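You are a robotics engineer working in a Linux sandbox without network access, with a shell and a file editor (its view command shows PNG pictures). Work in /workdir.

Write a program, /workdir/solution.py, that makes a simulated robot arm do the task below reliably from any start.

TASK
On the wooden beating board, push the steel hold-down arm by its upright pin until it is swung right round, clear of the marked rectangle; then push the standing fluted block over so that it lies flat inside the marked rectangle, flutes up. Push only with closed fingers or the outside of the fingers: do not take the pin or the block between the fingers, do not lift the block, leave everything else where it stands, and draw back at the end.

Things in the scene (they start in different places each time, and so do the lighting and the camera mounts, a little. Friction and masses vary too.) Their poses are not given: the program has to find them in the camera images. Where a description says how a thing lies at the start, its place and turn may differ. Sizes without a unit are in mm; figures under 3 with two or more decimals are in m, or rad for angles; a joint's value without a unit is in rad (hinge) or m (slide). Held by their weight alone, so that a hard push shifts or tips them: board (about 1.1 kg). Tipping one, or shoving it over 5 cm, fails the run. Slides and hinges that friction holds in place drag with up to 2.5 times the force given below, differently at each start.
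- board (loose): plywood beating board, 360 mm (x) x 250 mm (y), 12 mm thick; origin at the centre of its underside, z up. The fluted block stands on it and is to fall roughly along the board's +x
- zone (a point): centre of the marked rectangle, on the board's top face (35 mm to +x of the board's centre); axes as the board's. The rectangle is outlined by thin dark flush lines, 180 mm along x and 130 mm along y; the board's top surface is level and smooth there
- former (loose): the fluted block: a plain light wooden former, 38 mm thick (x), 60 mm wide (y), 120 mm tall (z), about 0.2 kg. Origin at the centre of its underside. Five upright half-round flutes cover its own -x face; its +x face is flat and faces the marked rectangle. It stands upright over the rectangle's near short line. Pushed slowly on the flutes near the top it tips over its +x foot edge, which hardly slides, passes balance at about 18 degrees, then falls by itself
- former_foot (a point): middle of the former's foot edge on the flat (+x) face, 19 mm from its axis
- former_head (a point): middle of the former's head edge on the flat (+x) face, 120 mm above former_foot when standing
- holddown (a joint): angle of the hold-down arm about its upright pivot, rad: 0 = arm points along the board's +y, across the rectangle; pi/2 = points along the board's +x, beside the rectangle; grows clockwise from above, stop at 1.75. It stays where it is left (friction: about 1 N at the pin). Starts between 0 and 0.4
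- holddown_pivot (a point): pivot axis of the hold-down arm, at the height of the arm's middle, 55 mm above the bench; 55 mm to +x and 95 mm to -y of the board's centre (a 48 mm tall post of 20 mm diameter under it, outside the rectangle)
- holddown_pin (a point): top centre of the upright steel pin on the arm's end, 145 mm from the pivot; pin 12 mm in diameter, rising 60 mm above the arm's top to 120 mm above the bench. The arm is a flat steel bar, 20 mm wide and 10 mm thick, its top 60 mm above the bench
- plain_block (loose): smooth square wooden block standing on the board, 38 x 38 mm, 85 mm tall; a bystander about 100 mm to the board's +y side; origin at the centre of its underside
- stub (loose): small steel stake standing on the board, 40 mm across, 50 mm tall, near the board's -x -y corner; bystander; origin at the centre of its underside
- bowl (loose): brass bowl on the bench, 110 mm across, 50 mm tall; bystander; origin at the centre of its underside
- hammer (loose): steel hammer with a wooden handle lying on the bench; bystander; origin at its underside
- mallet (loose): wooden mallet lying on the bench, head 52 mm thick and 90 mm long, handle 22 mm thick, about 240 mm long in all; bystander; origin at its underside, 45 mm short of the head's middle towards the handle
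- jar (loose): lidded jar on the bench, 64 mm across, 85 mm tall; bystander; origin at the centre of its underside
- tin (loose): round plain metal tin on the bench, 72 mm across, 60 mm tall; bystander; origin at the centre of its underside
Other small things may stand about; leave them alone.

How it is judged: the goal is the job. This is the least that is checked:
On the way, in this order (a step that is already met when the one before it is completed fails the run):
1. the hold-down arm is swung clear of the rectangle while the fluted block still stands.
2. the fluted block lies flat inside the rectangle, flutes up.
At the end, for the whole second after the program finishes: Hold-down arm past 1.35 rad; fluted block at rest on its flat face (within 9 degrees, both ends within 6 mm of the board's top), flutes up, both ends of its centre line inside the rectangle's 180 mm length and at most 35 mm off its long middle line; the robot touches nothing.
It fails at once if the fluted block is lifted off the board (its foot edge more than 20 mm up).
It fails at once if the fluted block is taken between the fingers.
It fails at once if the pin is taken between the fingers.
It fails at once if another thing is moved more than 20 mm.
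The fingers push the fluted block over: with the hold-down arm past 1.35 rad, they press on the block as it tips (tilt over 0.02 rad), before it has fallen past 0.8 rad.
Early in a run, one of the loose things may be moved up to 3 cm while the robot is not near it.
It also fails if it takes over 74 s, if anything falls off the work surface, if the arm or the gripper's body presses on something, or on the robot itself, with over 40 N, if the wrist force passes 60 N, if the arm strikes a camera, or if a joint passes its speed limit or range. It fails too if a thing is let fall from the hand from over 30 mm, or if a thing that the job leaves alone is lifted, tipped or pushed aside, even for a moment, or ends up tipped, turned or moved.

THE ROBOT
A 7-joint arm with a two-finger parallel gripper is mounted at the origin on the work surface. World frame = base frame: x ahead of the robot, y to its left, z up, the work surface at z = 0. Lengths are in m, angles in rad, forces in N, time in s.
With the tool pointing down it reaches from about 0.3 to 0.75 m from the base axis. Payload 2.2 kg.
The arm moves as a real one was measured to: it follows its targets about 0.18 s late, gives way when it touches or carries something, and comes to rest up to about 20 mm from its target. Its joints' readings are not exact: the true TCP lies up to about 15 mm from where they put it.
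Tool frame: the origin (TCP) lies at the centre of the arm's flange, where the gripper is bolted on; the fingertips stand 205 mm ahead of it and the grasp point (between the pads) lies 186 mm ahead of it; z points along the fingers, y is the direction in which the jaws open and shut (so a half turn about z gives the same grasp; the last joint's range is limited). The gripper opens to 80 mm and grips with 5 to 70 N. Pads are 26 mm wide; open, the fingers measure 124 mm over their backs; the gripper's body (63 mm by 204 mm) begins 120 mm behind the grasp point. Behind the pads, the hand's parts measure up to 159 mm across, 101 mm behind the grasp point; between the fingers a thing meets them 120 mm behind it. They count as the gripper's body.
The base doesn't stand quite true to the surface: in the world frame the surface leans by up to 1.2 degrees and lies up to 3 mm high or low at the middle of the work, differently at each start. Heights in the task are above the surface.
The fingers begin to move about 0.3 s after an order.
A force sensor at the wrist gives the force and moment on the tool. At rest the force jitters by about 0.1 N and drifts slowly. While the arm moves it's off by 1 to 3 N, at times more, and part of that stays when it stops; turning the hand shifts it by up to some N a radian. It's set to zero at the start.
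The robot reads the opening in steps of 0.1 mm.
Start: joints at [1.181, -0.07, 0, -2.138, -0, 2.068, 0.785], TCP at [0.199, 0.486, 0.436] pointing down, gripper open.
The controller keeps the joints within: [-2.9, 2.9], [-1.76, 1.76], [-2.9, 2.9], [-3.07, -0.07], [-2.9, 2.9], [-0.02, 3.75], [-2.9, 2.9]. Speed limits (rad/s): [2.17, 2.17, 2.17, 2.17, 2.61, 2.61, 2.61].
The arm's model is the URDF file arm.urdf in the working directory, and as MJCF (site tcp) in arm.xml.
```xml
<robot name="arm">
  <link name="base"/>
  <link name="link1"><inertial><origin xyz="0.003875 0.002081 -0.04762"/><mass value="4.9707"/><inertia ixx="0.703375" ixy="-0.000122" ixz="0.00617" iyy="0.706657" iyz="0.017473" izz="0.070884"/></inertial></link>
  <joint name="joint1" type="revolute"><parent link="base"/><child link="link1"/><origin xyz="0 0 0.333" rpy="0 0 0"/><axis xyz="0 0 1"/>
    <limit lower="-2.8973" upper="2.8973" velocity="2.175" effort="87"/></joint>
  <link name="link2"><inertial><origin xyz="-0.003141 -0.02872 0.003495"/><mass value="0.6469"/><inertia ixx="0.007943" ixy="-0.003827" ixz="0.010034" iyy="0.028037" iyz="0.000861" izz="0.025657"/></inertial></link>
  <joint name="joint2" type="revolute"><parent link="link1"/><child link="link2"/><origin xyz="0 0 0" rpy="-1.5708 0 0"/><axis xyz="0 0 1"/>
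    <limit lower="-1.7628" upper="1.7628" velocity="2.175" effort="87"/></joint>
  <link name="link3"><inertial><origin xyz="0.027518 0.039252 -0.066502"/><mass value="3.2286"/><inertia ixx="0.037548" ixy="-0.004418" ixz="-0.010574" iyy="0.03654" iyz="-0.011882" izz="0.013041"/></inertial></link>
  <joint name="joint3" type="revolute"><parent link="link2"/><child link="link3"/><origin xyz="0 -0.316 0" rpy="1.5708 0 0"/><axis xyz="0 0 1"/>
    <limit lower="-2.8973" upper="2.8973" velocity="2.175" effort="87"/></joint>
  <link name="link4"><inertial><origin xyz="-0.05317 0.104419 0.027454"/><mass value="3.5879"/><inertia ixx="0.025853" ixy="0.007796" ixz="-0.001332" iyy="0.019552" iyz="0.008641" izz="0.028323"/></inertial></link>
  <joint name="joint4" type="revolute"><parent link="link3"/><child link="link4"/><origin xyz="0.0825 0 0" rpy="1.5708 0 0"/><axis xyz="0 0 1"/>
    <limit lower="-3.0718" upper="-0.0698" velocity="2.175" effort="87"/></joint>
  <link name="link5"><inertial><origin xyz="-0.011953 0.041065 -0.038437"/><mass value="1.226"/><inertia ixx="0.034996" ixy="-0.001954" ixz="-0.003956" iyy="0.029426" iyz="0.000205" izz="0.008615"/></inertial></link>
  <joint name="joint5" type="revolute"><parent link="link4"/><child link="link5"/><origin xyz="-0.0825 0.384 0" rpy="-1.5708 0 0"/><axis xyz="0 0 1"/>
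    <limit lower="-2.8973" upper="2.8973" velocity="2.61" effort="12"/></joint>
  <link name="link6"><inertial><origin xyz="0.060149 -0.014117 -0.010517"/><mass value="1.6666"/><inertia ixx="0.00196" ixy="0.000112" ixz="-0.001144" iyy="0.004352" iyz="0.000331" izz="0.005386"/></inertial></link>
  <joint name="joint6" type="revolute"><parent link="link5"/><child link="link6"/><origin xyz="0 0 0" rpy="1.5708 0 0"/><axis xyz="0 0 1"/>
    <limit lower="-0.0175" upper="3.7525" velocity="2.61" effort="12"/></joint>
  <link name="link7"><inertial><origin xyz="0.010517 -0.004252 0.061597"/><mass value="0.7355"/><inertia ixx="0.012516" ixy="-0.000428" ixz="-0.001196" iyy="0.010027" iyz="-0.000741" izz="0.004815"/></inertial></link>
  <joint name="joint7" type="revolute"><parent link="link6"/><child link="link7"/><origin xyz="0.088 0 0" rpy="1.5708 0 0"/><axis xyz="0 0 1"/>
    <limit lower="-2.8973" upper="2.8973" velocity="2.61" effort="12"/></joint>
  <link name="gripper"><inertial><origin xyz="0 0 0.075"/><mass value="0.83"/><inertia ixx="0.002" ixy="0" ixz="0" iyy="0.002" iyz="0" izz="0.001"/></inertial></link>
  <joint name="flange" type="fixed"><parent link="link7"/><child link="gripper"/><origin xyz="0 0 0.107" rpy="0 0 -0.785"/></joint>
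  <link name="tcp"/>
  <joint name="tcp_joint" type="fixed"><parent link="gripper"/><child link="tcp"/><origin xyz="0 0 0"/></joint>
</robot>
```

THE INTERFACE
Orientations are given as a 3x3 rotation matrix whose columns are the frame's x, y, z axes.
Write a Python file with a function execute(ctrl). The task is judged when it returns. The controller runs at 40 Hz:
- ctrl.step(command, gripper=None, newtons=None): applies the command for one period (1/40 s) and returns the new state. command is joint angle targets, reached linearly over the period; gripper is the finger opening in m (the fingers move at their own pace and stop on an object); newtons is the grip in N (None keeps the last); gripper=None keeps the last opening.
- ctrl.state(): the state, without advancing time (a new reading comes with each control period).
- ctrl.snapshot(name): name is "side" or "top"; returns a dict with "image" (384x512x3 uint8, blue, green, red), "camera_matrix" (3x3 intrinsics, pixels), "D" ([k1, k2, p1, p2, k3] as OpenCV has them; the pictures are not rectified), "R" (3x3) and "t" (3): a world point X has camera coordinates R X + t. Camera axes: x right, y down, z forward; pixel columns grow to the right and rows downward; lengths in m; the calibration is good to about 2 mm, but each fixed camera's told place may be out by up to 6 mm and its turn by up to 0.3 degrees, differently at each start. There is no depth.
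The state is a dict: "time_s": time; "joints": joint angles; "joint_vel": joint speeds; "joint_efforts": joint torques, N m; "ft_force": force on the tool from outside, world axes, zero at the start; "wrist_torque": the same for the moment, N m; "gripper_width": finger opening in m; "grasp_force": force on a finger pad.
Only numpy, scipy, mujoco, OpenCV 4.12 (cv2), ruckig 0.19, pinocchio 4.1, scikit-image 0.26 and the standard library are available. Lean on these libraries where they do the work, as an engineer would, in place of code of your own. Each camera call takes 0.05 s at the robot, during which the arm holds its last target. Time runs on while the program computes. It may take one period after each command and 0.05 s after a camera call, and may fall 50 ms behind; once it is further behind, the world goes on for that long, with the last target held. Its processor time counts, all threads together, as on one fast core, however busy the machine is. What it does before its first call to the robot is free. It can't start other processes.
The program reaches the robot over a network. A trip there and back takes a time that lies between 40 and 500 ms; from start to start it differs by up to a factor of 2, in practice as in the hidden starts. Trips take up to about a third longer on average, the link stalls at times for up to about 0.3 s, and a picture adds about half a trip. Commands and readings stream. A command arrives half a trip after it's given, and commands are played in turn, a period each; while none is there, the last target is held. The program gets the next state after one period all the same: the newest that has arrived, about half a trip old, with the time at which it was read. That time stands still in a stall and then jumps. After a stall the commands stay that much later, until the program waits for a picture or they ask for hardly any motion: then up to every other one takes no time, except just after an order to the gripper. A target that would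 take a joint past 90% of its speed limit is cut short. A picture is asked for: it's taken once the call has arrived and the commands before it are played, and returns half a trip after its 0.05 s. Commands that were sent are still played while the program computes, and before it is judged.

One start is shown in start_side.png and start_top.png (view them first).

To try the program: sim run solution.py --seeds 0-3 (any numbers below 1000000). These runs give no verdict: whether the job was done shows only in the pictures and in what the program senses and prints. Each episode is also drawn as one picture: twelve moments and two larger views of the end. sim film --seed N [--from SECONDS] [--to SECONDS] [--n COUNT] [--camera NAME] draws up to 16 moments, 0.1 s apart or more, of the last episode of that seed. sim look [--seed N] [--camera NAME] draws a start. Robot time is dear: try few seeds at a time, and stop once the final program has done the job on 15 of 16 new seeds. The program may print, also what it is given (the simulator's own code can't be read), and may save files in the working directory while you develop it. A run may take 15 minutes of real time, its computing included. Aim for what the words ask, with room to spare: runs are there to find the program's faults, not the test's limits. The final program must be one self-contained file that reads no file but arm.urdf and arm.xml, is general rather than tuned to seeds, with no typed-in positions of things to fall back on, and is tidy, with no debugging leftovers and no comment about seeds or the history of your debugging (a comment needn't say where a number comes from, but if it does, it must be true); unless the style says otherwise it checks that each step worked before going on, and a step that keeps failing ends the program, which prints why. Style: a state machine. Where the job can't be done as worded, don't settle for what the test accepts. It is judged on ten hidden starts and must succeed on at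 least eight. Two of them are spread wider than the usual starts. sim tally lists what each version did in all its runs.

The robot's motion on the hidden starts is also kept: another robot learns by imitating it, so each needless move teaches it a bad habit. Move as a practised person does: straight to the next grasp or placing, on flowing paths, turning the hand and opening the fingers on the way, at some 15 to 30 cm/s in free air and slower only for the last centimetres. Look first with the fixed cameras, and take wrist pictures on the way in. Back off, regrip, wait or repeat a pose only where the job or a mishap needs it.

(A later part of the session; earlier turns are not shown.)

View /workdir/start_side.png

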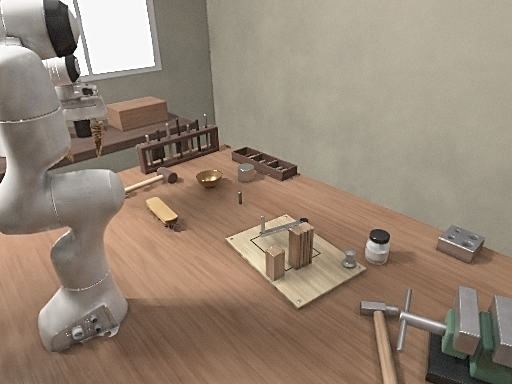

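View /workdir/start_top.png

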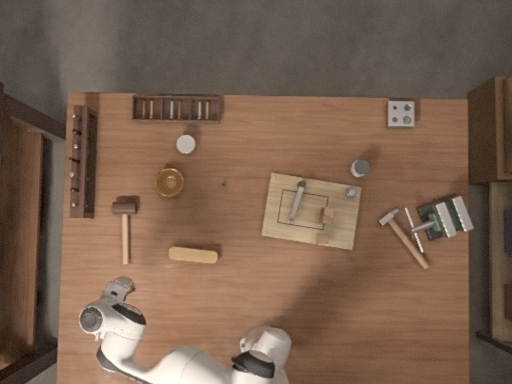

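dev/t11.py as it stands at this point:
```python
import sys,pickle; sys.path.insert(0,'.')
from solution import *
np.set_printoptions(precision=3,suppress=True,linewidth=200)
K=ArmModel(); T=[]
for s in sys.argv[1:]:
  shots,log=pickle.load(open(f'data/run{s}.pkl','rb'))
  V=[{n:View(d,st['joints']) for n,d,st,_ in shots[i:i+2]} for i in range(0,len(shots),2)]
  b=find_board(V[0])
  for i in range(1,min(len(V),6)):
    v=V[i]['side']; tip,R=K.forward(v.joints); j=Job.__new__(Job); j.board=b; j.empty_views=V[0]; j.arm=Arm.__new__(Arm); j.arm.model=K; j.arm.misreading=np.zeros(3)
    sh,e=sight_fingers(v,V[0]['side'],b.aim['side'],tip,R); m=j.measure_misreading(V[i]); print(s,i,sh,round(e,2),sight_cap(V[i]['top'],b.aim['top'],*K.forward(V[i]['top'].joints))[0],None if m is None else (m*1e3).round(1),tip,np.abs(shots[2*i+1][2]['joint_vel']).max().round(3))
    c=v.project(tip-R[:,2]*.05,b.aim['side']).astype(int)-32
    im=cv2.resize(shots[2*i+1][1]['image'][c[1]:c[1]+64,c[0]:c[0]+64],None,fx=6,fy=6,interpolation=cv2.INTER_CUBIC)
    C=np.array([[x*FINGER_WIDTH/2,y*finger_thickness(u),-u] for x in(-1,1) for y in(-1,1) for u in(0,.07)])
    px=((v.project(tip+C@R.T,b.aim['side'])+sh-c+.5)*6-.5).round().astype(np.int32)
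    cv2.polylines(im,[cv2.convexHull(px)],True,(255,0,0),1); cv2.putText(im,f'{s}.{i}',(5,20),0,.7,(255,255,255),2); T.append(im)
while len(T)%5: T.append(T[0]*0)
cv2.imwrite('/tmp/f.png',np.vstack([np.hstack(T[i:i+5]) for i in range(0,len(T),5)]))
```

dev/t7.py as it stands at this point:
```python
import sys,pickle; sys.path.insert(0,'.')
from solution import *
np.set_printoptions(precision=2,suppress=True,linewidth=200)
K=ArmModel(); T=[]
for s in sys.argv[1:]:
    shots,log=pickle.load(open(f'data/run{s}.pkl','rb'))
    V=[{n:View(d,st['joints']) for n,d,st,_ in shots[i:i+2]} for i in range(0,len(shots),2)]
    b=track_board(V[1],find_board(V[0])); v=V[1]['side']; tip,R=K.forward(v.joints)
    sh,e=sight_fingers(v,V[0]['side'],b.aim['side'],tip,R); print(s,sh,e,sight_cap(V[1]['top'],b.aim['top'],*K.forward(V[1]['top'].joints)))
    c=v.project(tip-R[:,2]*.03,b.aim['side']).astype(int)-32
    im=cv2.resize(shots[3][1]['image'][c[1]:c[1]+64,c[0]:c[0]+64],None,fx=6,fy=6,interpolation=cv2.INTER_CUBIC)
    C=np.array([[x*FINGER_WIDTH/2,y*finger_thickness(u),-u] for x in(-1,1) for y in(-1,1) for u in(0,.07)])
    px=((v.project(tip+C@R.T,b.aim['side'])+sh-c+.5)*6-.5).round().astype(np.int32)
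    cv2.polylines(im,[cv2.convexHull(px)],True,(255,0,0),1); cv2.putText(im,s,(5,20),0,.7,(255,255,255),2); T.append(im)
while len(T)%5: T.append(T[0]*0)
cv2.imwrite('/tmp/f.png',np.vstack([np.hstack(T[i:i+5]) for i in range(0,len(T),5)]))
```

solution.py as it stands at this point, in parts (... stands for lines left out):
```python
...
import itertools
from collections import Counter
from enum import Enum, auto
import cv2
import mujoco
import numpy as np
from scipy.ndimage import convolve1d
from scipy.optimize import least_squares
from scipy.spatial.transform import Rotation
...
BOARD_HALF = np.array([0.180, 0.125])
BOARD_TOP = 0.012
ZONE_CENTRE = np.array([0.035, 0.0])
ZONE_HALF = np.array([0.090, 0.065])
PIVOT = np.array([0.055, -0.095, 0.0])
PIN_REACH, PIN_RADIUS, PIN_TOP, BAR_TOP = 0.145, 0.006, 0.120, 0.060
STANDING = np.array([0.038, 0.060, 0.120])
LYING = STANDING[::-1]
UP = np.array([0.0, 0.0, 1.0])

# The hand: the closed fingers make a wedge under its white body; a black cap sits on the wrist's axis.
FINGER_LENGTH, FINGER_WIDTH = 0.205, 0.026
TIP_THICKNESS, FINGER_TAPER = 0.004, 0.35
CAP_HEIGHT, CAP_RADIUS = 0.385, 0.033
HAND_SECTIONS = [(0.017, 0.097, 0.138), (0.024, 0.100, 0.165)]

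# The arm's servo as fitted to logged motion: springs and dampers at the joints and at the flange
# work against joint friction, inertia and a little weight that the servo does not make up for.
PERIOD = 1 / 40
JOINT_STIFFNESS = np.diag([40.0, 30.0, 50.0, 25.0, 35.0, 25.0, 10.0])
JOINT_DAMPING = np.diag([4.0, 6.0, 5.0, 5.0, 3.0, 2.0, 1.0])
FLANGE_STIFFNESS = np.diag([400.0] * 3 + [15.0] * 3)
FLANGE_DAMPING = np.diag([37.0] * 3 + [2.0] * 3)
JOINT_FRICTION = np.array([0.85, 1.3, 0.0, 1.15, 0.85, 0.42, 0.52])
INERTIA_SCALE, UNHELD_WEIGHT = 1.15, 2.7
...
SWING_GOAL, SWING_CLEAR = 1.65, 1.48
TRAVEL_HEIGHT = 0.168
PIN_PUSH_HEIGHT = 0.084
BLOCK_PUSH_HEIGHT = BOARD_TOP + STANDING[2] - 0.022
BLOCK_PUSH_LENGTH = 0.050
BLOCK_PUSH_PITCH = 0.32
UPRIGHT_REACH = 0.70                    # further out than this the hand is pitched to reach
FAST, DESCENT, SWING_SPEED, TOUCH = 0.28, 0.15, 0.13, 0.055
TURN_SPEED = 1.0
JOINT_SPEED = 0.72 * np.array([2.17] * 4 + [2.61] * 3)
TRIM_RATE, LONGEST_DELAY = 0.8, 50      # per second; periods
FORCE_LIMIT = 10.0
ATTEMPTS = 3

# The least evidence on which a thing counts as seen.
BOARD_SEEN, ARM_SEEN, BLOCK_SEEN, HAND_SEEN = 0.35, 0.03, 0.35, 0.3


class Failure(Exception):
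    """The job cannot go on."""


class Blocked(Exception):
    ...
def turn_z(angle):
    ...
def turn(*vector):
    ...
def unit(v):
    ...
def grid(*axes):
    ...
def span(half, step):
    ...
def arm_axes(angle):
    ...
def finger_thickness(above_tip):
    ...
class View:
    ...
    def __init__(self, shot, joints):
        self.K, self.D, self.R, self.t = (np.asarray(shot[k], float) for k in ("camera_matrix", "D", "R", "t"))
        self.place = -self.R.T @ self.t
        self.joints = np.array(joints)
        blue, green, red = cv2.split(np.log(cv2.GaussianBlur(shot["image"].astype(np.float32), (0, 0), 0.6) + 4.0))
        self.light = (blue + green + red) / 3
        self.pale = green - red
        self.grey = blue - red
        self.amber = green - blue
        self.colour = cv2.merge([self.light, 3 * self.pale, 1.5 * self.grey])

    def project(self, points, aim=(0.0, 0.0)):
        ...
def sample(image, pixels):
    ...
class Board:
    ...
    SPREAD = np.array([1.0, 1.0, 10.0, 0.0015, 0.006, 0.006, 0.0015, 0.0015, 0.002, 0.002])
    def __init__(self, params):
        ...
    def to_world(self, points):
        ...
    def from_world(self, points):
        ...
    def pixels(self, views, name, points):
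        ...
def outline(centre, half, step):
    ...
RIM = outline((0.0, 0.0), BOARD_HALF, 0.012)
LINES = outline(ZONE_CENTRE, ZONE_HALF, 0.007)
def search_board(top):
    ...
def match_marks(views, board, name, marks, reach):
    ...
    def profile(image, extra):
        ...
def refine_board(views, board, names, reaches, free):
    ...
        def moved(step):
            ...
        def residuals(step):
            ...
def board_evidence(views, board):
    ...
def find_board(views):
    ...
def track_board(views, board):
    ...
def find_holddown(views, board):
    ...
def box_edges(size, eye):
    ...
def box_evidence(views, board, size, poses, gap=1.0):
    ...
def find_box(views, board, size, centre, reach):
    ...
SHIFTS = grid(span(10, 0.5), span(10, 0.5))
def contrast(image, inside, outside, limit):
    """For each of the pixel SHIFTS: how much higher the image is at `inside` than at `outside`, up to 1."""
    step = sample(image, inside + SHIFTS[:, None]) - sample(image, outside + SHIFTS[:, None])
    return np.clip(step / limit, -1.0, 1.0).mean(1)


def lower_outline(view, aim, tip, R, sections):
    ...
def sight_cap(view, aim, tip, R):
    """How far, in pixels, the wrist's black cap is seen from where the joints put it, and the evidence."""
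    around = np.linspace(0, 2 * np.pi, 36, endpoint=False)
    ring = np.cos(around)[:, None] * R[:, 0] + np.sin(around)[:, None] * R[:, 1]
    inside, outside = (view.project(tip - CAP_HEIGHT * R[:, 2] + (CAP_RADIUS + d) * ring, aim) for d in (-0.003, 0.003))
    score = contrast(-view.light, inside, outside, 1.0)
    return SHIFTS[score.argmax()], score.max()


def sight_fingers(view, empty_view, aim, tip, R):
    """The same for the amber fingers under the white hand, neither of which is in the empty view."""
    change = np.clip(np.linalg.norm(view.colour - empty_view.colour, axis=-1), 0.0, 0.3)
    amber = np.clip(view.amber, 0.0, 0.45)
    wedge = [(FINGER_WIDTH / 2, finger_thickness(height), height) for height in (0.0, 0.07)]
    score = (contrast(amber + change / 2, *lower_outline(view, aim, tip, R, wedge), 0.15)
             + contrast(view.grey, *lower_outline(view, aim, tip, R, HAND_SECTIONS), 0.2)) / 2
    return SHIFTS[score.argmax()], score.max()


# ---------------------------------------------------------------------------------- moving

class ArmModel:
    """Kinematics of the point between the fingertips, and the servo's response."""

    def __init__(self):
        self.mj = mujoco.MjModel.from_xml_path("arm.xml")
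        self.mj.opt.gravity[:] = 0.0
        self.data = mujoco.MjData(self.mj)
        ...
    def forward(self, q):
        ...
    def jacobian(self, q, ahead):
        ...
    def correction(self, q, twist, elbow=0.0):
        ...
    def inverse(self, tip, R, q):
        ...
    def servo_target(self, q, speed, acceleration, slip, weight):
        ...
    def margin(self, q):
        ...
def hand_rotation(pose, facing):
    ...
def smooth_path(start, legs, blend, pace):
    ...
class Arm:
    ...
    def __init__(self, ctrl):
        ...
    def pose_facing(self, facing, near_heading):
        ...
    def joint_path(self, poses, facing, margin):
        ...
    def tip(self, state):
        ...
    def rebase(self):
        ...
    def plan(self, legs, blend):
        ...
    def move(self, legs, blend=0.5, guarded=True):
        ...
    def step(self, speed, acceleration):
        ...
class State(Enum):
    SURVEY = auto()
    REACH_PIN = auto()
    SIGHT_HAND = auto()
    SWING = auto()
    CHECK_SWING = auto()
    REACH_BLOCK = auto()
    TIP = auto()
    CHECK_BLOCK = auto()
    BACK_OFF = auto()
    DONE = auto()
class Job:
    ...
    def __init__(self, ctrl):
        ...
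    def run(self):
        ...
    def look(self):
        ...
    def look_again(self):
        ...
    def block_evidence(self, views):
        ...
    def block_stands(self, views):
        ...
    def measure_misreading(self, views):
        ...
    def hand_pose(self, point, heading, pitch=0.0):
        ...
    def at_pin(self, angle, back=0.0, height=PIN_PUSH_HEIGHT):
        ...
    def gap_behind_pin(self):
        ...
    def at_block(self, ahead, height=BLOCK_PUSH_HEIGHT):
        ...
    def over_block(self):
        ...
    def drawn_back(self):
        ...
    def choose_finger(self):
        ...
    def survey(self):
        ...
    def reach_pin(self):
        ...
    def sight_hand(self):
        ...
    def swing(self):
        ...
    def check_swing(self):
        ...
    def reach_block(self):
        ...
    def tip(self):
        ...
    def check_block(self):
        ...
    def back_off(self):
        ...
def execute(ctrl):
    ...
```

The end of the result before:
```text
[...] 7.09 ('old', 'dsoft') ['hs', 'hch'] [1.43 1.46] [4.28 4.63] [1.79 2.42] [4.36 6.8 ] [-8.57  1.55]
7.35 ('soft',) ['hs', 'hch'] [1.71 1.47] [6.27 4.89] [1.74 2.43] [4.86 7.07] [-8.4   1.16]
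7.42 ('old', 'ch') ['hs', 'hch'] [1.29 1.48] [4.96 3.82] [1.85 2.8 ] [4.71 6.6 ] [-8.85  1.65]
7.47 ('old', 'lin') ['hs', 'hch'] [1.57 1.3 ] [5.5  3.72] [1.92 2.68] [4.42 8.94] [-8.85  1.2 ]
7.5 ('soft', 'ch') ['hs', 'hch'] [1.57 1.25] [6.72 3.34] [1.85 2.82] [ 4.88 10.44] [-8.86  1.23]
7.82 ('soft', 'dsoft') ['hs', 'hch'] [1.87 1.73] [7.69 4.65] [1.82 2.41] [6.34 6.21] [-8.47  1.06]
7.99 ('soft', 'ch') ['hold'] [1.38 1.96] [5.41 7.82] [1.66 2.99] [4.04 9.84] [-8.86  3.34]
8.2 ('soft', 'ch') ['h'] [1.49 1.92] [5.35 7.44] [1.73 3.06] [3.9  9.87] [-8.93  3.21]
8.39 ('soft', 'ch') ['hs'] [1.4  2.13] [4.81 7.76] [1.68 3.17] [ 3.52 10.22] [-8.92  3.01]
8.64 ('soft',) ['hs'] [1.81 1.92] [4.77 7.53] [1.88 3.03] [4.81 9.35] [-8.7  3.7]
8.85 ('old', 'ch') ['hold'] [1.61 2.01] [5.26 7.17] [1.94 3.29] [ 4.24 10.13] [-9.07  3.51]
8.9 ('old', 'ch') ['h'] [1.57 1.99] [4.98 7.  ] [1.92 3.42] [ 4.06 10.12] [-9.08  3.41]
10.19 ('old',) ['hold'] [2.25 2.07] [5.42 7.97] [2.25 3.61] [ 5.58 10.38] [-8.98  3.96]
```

```bash
cd /workdir; python - <<'E'
s=open('solution.py').read()
def rep(a,b):
    global s
    assert s.count(a)==1,(a,s.count(a)); s=s.replace(a,b)
rep("    return np.clip(step / limit, -1.0, 1.0).mean(1)\n",'''    return np.tanh(step / limit).mean(1)


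def best_shift(score):
    """The centre of the score's peak over the SHIFTS, and its height."""
    weights = np.exp((score - score.max()) / 0.02) * (np.linalg.norm(SHIFTS - SHIFTS[score.argmax()], axis=1) < 3)
    return weights @ SHIFTS / weights.sum(), score.max()
''')
rep('''    score = contrast(-view.light, inside, outside, 1.0)
    return SHIFTS[score.argmax()], score.max()
''','''    return best_shift(contrast(-view.light, inside, outside, 0.7))
''')
i=s.index("    change = np.clip(np.linalg"); j=s.index("\n\n# ---------------------------------------------------------------------------------- moving")
s=s[:i]+'''    change = np.linalg.norm(view.colour - empty_view.colour, axis=-1)
    amber = np.clip(view.amber, 0.0, 0.45) + np.clip(change, 0.0, 0.3) / 2
    wedge = [(FINGER_WIDTH / 2, finger_thickness(height), height) for height in (0.0, 0.07)]
    fingers, hand = (lower_outline(view, aim, tip, R, sections) for sections in (wedge, HAND_SECTIONS))
    scores = [contrast(amber, *fingers, 0.12), contrast(view.grey, *hand, 0.3), contrast(change, *hand, 0.45)]
    return best_shift(np.mean(scores, axis=0))
'''+s[j:]
rep("0.097, 0.138)","0.097, 0.140)")
open('solution.py','w').write(s)
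E
python dev/t11.py 0 11 5 6 12 13 | cut -c1-75; python dev/t7.py 1 5 $(seq 6 21) 0 2| sed 's/np.float32//;s/array//'
```

View /tmp/f.png

```text
0 1 [-1.021  2.352] 0.46 [-0.656  0.101] [-1.5  2.3 -8. ] [ 0.539 -0.06   0
0 2 [-2.056  2.083] 0.56 [-1.727 -0.131] [-1.7  4.8 -7.5] [ 0.532 -0.203  0
0 3 [-0.29   4.764] 0.27 [-0.383  0.195] None [0.612 0.011 0.176] 0.001
0 4 [-2.206  1.781] 0.5 [-1.378 -0.111] [-2.2  4.8 -6.3] [ 0.54  -0.211  0.
0 5 [-3.408  1.785] 0.4 [-0.566 -1.013] [-4.   6.4 -5.7] [ 0.434 -0.152  0.
11 1 [-2.741  0.831] 0.61 [-0.304  1.922] [-8.   3.  -1.5] [0.468 0.12  0.1
11 2 [-2.761  0.087] 0.51 [-0.799  1.229] [-6.1  4.5  0.1] [ 0.456 -0.039  
11 3 [-2.983  1.07 ] 0.57 [0.003 1.908] [-9.2  3.5 -2.6] [0.588 0.192 0.17 
11 4 [-2.958 -0.278] 0.56 [-0.849  1.309] [-6.4  4.9  1.2] [ 0.459 -0.04   
11 5 [-2.593  0.707] 0.59 [-0.291  0.894] [-5.7  3.  -1.4] [ 0.349 -0.015  
5 1 [-2.171  0.992] 0.53 [-0.304  1.601] [-6.1  2.4 -1.8] [0.451 0.018 0.16
5 2 [-3.265  0.794] 0.54 [-1.254  1.557] [-6.6  5.5 -1.7] [ 0.483 -0.155  0
5 3 [-2.537  1.632] 0.44 [-0.607  0.721] [-5.1  3.7 -3.9] [ 0.37  -0.101  0
6 1 [-3.121  0.388] 0.47 [-1.051  0.345] [-5.   6.2 -2. ] [ 0.482 -0.115  0
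6 2 [-2.206  1.485] 0.43 [-0.964 -1.078] [-1.   4.8 -6.2] [ 0.523 -0.283  0
6 3 [-4.118  0.173] 0.43 [-0.757 -0.7  ] [-4.8  7.7 -1.9] [ 0.417 -0.208  0
12 1 [-4.774  1.304] 0.77 [-1.706  1.97 ] [-10.9   8.1  -3.4] [0.38  0.116 
12 2 [-4.758  0.488] 0.58 [-2.556  1.945] [-9.1  9.6 -1.8] [ 0.429 -0.013  
12 3 [-4.228  1.608] 0.51 [-2.137  1.046] [-7.5  8.2 -5. ] [0.341 0.006 0.2
13 1 [-2.551 -0.683] 0.72 [-1.164  0.503] [-4.6  5.5  2. ] [0.435 0.094 0.1
13 2 [-2.942  0.013] 0.61 [-1.788  0.428] [-4.2  7.1 -1.2] [ 0.456 -0.075  
13 3 [-1.865  1.198] 0.41 [-1.173 -0.447] [-2.3  4.7 -4.4] [ 0.34  -0.04   
1 [-3.41  2.48] 0.42989257 (([-1.92,  0.77]), (0.76811767))
5 [-2.17  0.99] 0.53393507 (([-0.3,  1.6]), (0.77133363))
6 [-3.12  0.39] 0.47260556 (([-1.05,  0.35]), (0.65620124))
7 [-3.11  1.67] 0.60100156 (([-0.11,  2.37]), (0.7487074))
8 [-1.23  2.35] 0.61138934 (([0.69, 0.39]), (0.7442467))
9 [-3.36  1.62] 0.6138535 (([-2.53, -0.35]), (0.7447629))
10 [-4.48  0.51] 0.6080746 (([-1.9 ,  0.44]), (0.6857034))
11 [-2.74  0.83] 0.6084127 (([-0.3 ,  1.92]), (0.73655117))
12 [-4.77  1.3 ] 0.76853895 (([-1.71,  1.97]), (0.75316894))
13 [-2.55 -0.68] 0.7198078 (([-1.16,  0.5 ]), (0.66791785))
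14 [-3.33  2.03] 0.55054295 (([-1.71,  1.2 ]), (0.7688597))
15 [-3.98  1.29] 0.760248 (([-1.22,  1.49]), (0.67049813))
16 [-2.52  1.32] 0.49891677 (([-0.08,  1.11]), (0.7746617))
17 [-4.07  1.79] 0.55190724 (([-1.21,  2.83]), (0.65170217))
18 [-3.53  1.38] 0.571546 (([-1.64,  0.77]), (0.75615954))
19 [-2.78  0.02] 0.47600743 (([-1.47,  0.14]), (0.68567765))
20 [-2.82  1.62] 0.38196588 (([-0.18,  0.53]), (0.71379787))
21 [-2.37  0.79] 0.44776562 (([-2.1 , -0.34]), (0.6899497))
0 [-1.02  2.35] 0.46408513 (([-0.66,  0.1 ]), (0.7090514))
2 [-1.81 -0.21] 0.7070944 (([-1.17, -1.18]), (0.67689186))
```

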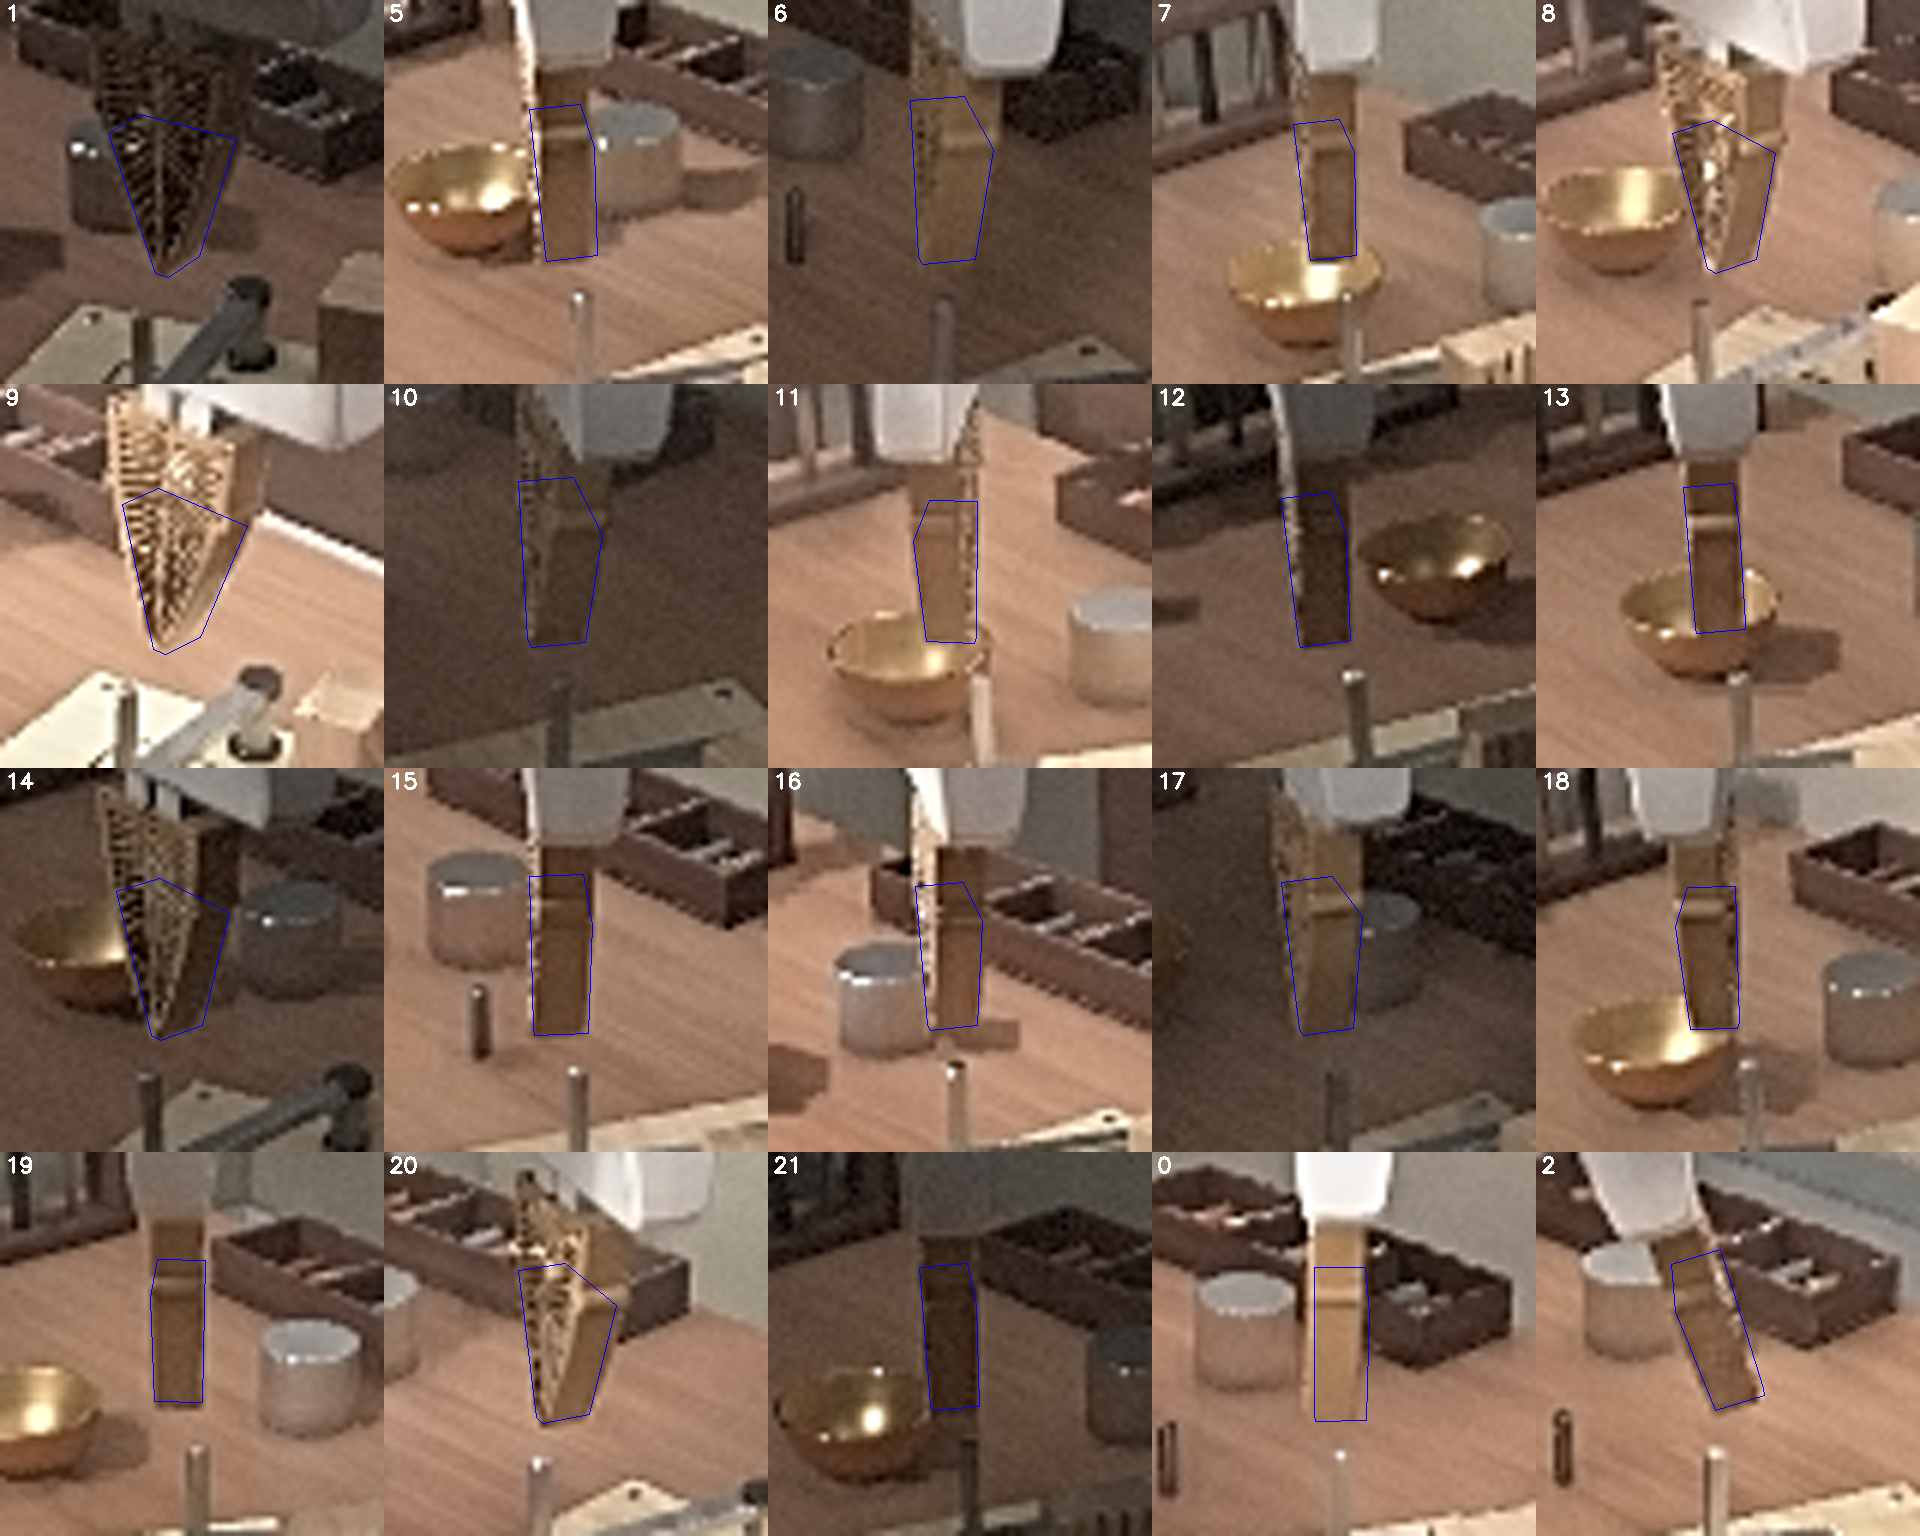

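```bash
cd /workdir; python - <<'E'
s=open('solution.py').read()
def rep(a,b):
    global s
    assert s.count(a)==1,(a,s.count(a)); s=s.replace(a,b)
i=s.index("    change = np.linalg.norm(view.colour"); j=s.index("\n\n# ---------------------------------------------------------------------------------- moving")
s=s[:i]+'''    # A floor under the brightness keeps the colour noise of dark backgrounds from counting.
    floor = 0.4 * np.median(empty_view.image[len(empty_view.image) // 2:, :, 1])
    log = np.log(view.image + floor)
    blue, green, red = cv2.split(log)
    light_and_hues = np.float32([[1 / 3, 1 / 3, 1 / 3], [0, 3, -3], [-3, 3, 0]])
    change = np.linalg.norm(cv2.transform(log - np.log(empty_view.image + floor), light_and_hues), axis=-1)
    wedge = [(FINGER_WIDTH / 2, finger_thickness(height), height) for height in (0.0, 0.07)]
    fingers, hand = (lower_outline(view, aim, tip, R, sections) for sections in (wedge, HAND_SECTIONS))
    scores = [contrast(green - blue, *fingers, 0.08), contrast(np.minimum(change, 0.25), *fingers, 0.2),
              contrast(blue - red, *hand, 0.2), contrast(change, *hand, 0.3)]
    return best_shift(np.mean(scores, axis=0))
'''+s[j:]
rep('''        blue, green, red = cv2.split(np.log(cv2.GaussianBlur(shot["image"].astype(np.float32), (0, 0), 0.6) + 4.0))
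''','''        self.image = cv2.GaussianBlur(shot["image"].astype(np.float32), (0, 0), 0.6)
        blue, green, red = cv2.split(np.log(self.image + 4.0))
''')
rep("        self.amber = green - blue\n","")
rep("0.35, 0.03, 0.35, 0.3","0.35, 0.03, 0.35, 0.2")
open('solution.py','w').write(s)
E
python dev/t11.py 0 1 2 11 5 6 12 13 | cut -c1-75; python dev/t7.py 1 5 $(seq 6 21) 0 2| sed 's/np.float32//;s/array//'
```

View /tmp/f.png

```text
0 1 [-1.43   1.983] 0.44 [-0.656  0.101] [-2.2  3.1 -6.8] [ 0.539 -0.06   0
0 2 [-2.054  2.066] 0.47 [-1.727 -0.131] [-1.7  4.8 -7.5] [ 0.532 -0.203  0
0 3 [-0.813  4.629] 0.28 [-0.383  0.195] [ -1.    1.9 -16.2] [0.612 0.011 0
0 4 [-2.181  1.843] 0.42 [-1.378 -0.111] [-2.2  4.7 -6.5] [ 0.54  -0.211  0
0 5 [-2.538  1.877] 0.39 [-0.566 -1.013] [-2.6  5.1 -6. ] [ 0.434 -0.152  0
1 1 [-3.365  2.278] 0.37 [-1.916  0.767] [-5.7  7.6 -7.8] [ 0.503 -0.047  0
1 2 [-3.774  1.826] 0.31 [-2.762  0.716] [-4.6  9.4 -7.2] [ 0.615 -0.136  0
1 3 [-3.542  2.589] 0.3 [-2.13   0.066] [-4.5  8.3 -8.6] [ 0.486 -0.094  0.
2 1 [-2.037 -0.121] 0.57 [-1.174 -1.178] [-0.6  6.7 -1.7] [ 0.543 -0.06   0
2 2 [-2.949 -0.149] 0.41 [-1.37  -0.922] [-1.8  7.7 -1.8] [ 0.537 -0.207  0
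2 3 [-2.801 -0.112] 0.49 [-0.968 -2.544] [-0.4  8.  -2.2] [ 0.424 -0.143  0
11 1 [-2.847  0.901] 0.47 [-0.304  1.922] [-8.2  3.1 -1.7] [0.468 0.12  0.1
11 2 [-2.798  0.284] 0.4 [-0.799  1.229] [-6.2  4.5 -0.5] [ 0.456 -0.039  0
11 3 [-3.126  1.105] 0.45 [0.003 1.908] [-9.5  3.7 -2.7] [0.588 0.192 0.17 
11 4 [-2.971 -0.22 ] 0.42 [-0.849  1.309] [-6.4  4.9  1. ] [ 0.459 -0.04   
11 5 [-2.513  0.698] 0.45 [-0.291  0.894] [-5.6  2.9 -1.4] [ 0.349 -0.015  
5 1 [-2.477  0.671] 0.37 [-0.304  1.601] [-6.7  2.9 -0.7] [0.451 0.018 0.16
5 2 [-3.269  0.841] 0.44 [-1.254  1.557] [-6.6  5.5 -1.8] [ 0.483 -0.155  0
5 3 [-2.499  1.447] 0.35 [-0.607  0.721] [-5.   3.6 -3.4] [ 0.37  -0.101  0
6 1 [-2.926  0.387] 0.44 [-1.051  0.345] [-4.6  5.9 -2. ] [ 0.482 -0.115  0
6 2 [-2.737  0.804] 0.37 [-0.964 -1.078] [-1.6  6.  -4.5] [ 0.523 -0.283  0
6 3 [-3.998  0.178] 0.39 [-0.757 -0.7  ] [-4.6  7.5 -1.9] [ 0.417 -0.208  0
12 1 [-4.623  1.255] 0.63 [-1.706  1.97 ] [-10.6   7.9  -3.3] [0.38  0.116 
12 2 [-4.687  0.576] 0.48 [-2.556  1.945] [-9.   9.5 -2. ] [ 0.429 -0.013  
12 3 [-4.331  1.529] 0.44 [-2.137  1.046] [-7.6  8.3 -4.8] [0.341 0.006 0.2
13 1 [-2.469 -0.905] 0.55 [-1.164  0.503] [-4.4  5.4  2.8] [0.435 0.094 0.1
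13 2 [-2.731  0.295] 0.48 [-1.788  0.428] [-3.9  6.7 -2. ] [ 0.456 -0.075  
13 3 [-1.825  1.049] 0.31 [-1.173 -0.447] [-2.2  4.7 -4. ] [ 0.34  -0.04   
1 [-3.36  2.28] 0.37266466 (([-1.92,  0.77]), (0.76811767))
5 [-2.48  0.67] 0.37223408 (([-0.3,  1.6]), (0.77133363))
6 [-2.93  0.39] 0.44231915 (([-1.05,  0.35]), (0.65620124))
7 [-3.    1.63] 0.48385477 (([-0.11,  2.37]), (0.7487074))
8 [-1.17  2.18] 0.48622188 (([0.69, 0.39]), (0.7442467))
9 [-3.49  1.45] 0.49069571 (([-2.53, -0.35]), (0.7447629))
10 [-4.45  0.4 ] 0.48129073 (([-1.9 ,  0.44]), (0.6857034))
11 [-2.85  0.9 ] 0.47081935 (([-0.3 ,  1.92]), (0.73655117))
12 [-4.62  1.25] 0.62827224 (([-1.71,  1.97]), (0.75316894))
13 [-2.47 -0.9 ] 0.547566 (([-1.16,  0.5 ]), (0.66791785))
14 [-3.38  1.86] 0.41604695 (([-1.71,  1.2 ]), (0.7688597))
15 [-4.09  1.25] 0.6062509 (([-1.22,  1.49]), (0.67049813))
16 [-2.48  1.15] 0.42984772 (([-0.08,  1.11]), (0.7746617))
17 [-4.29  1.74] 0.4908658 (([-1.21,  2.83]), (0.65170217))
18 [-3.48  0.99] 0.49151915 (([-1.64,  0.77]), (0.75615954))
19 [-2.84 -0.06] 0.34178334 (([-1.47,  0.14]), (0.68567765))
20 [-2.77  1.78] 0.35315472 (([-0.18,  0.53]), (0.71379787))
21 [-2.34  0.82] 0.34829617 (([-2.1 , -0.34]), (0.6899497))
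0 [-1.43  1.98] 0.4382697 (([-0.66,  0.1 ]), (0.7090514))
2 [-2.04 -0.12] 0.5681429 (([-1.17, -1.18]), (0.67689186))
```

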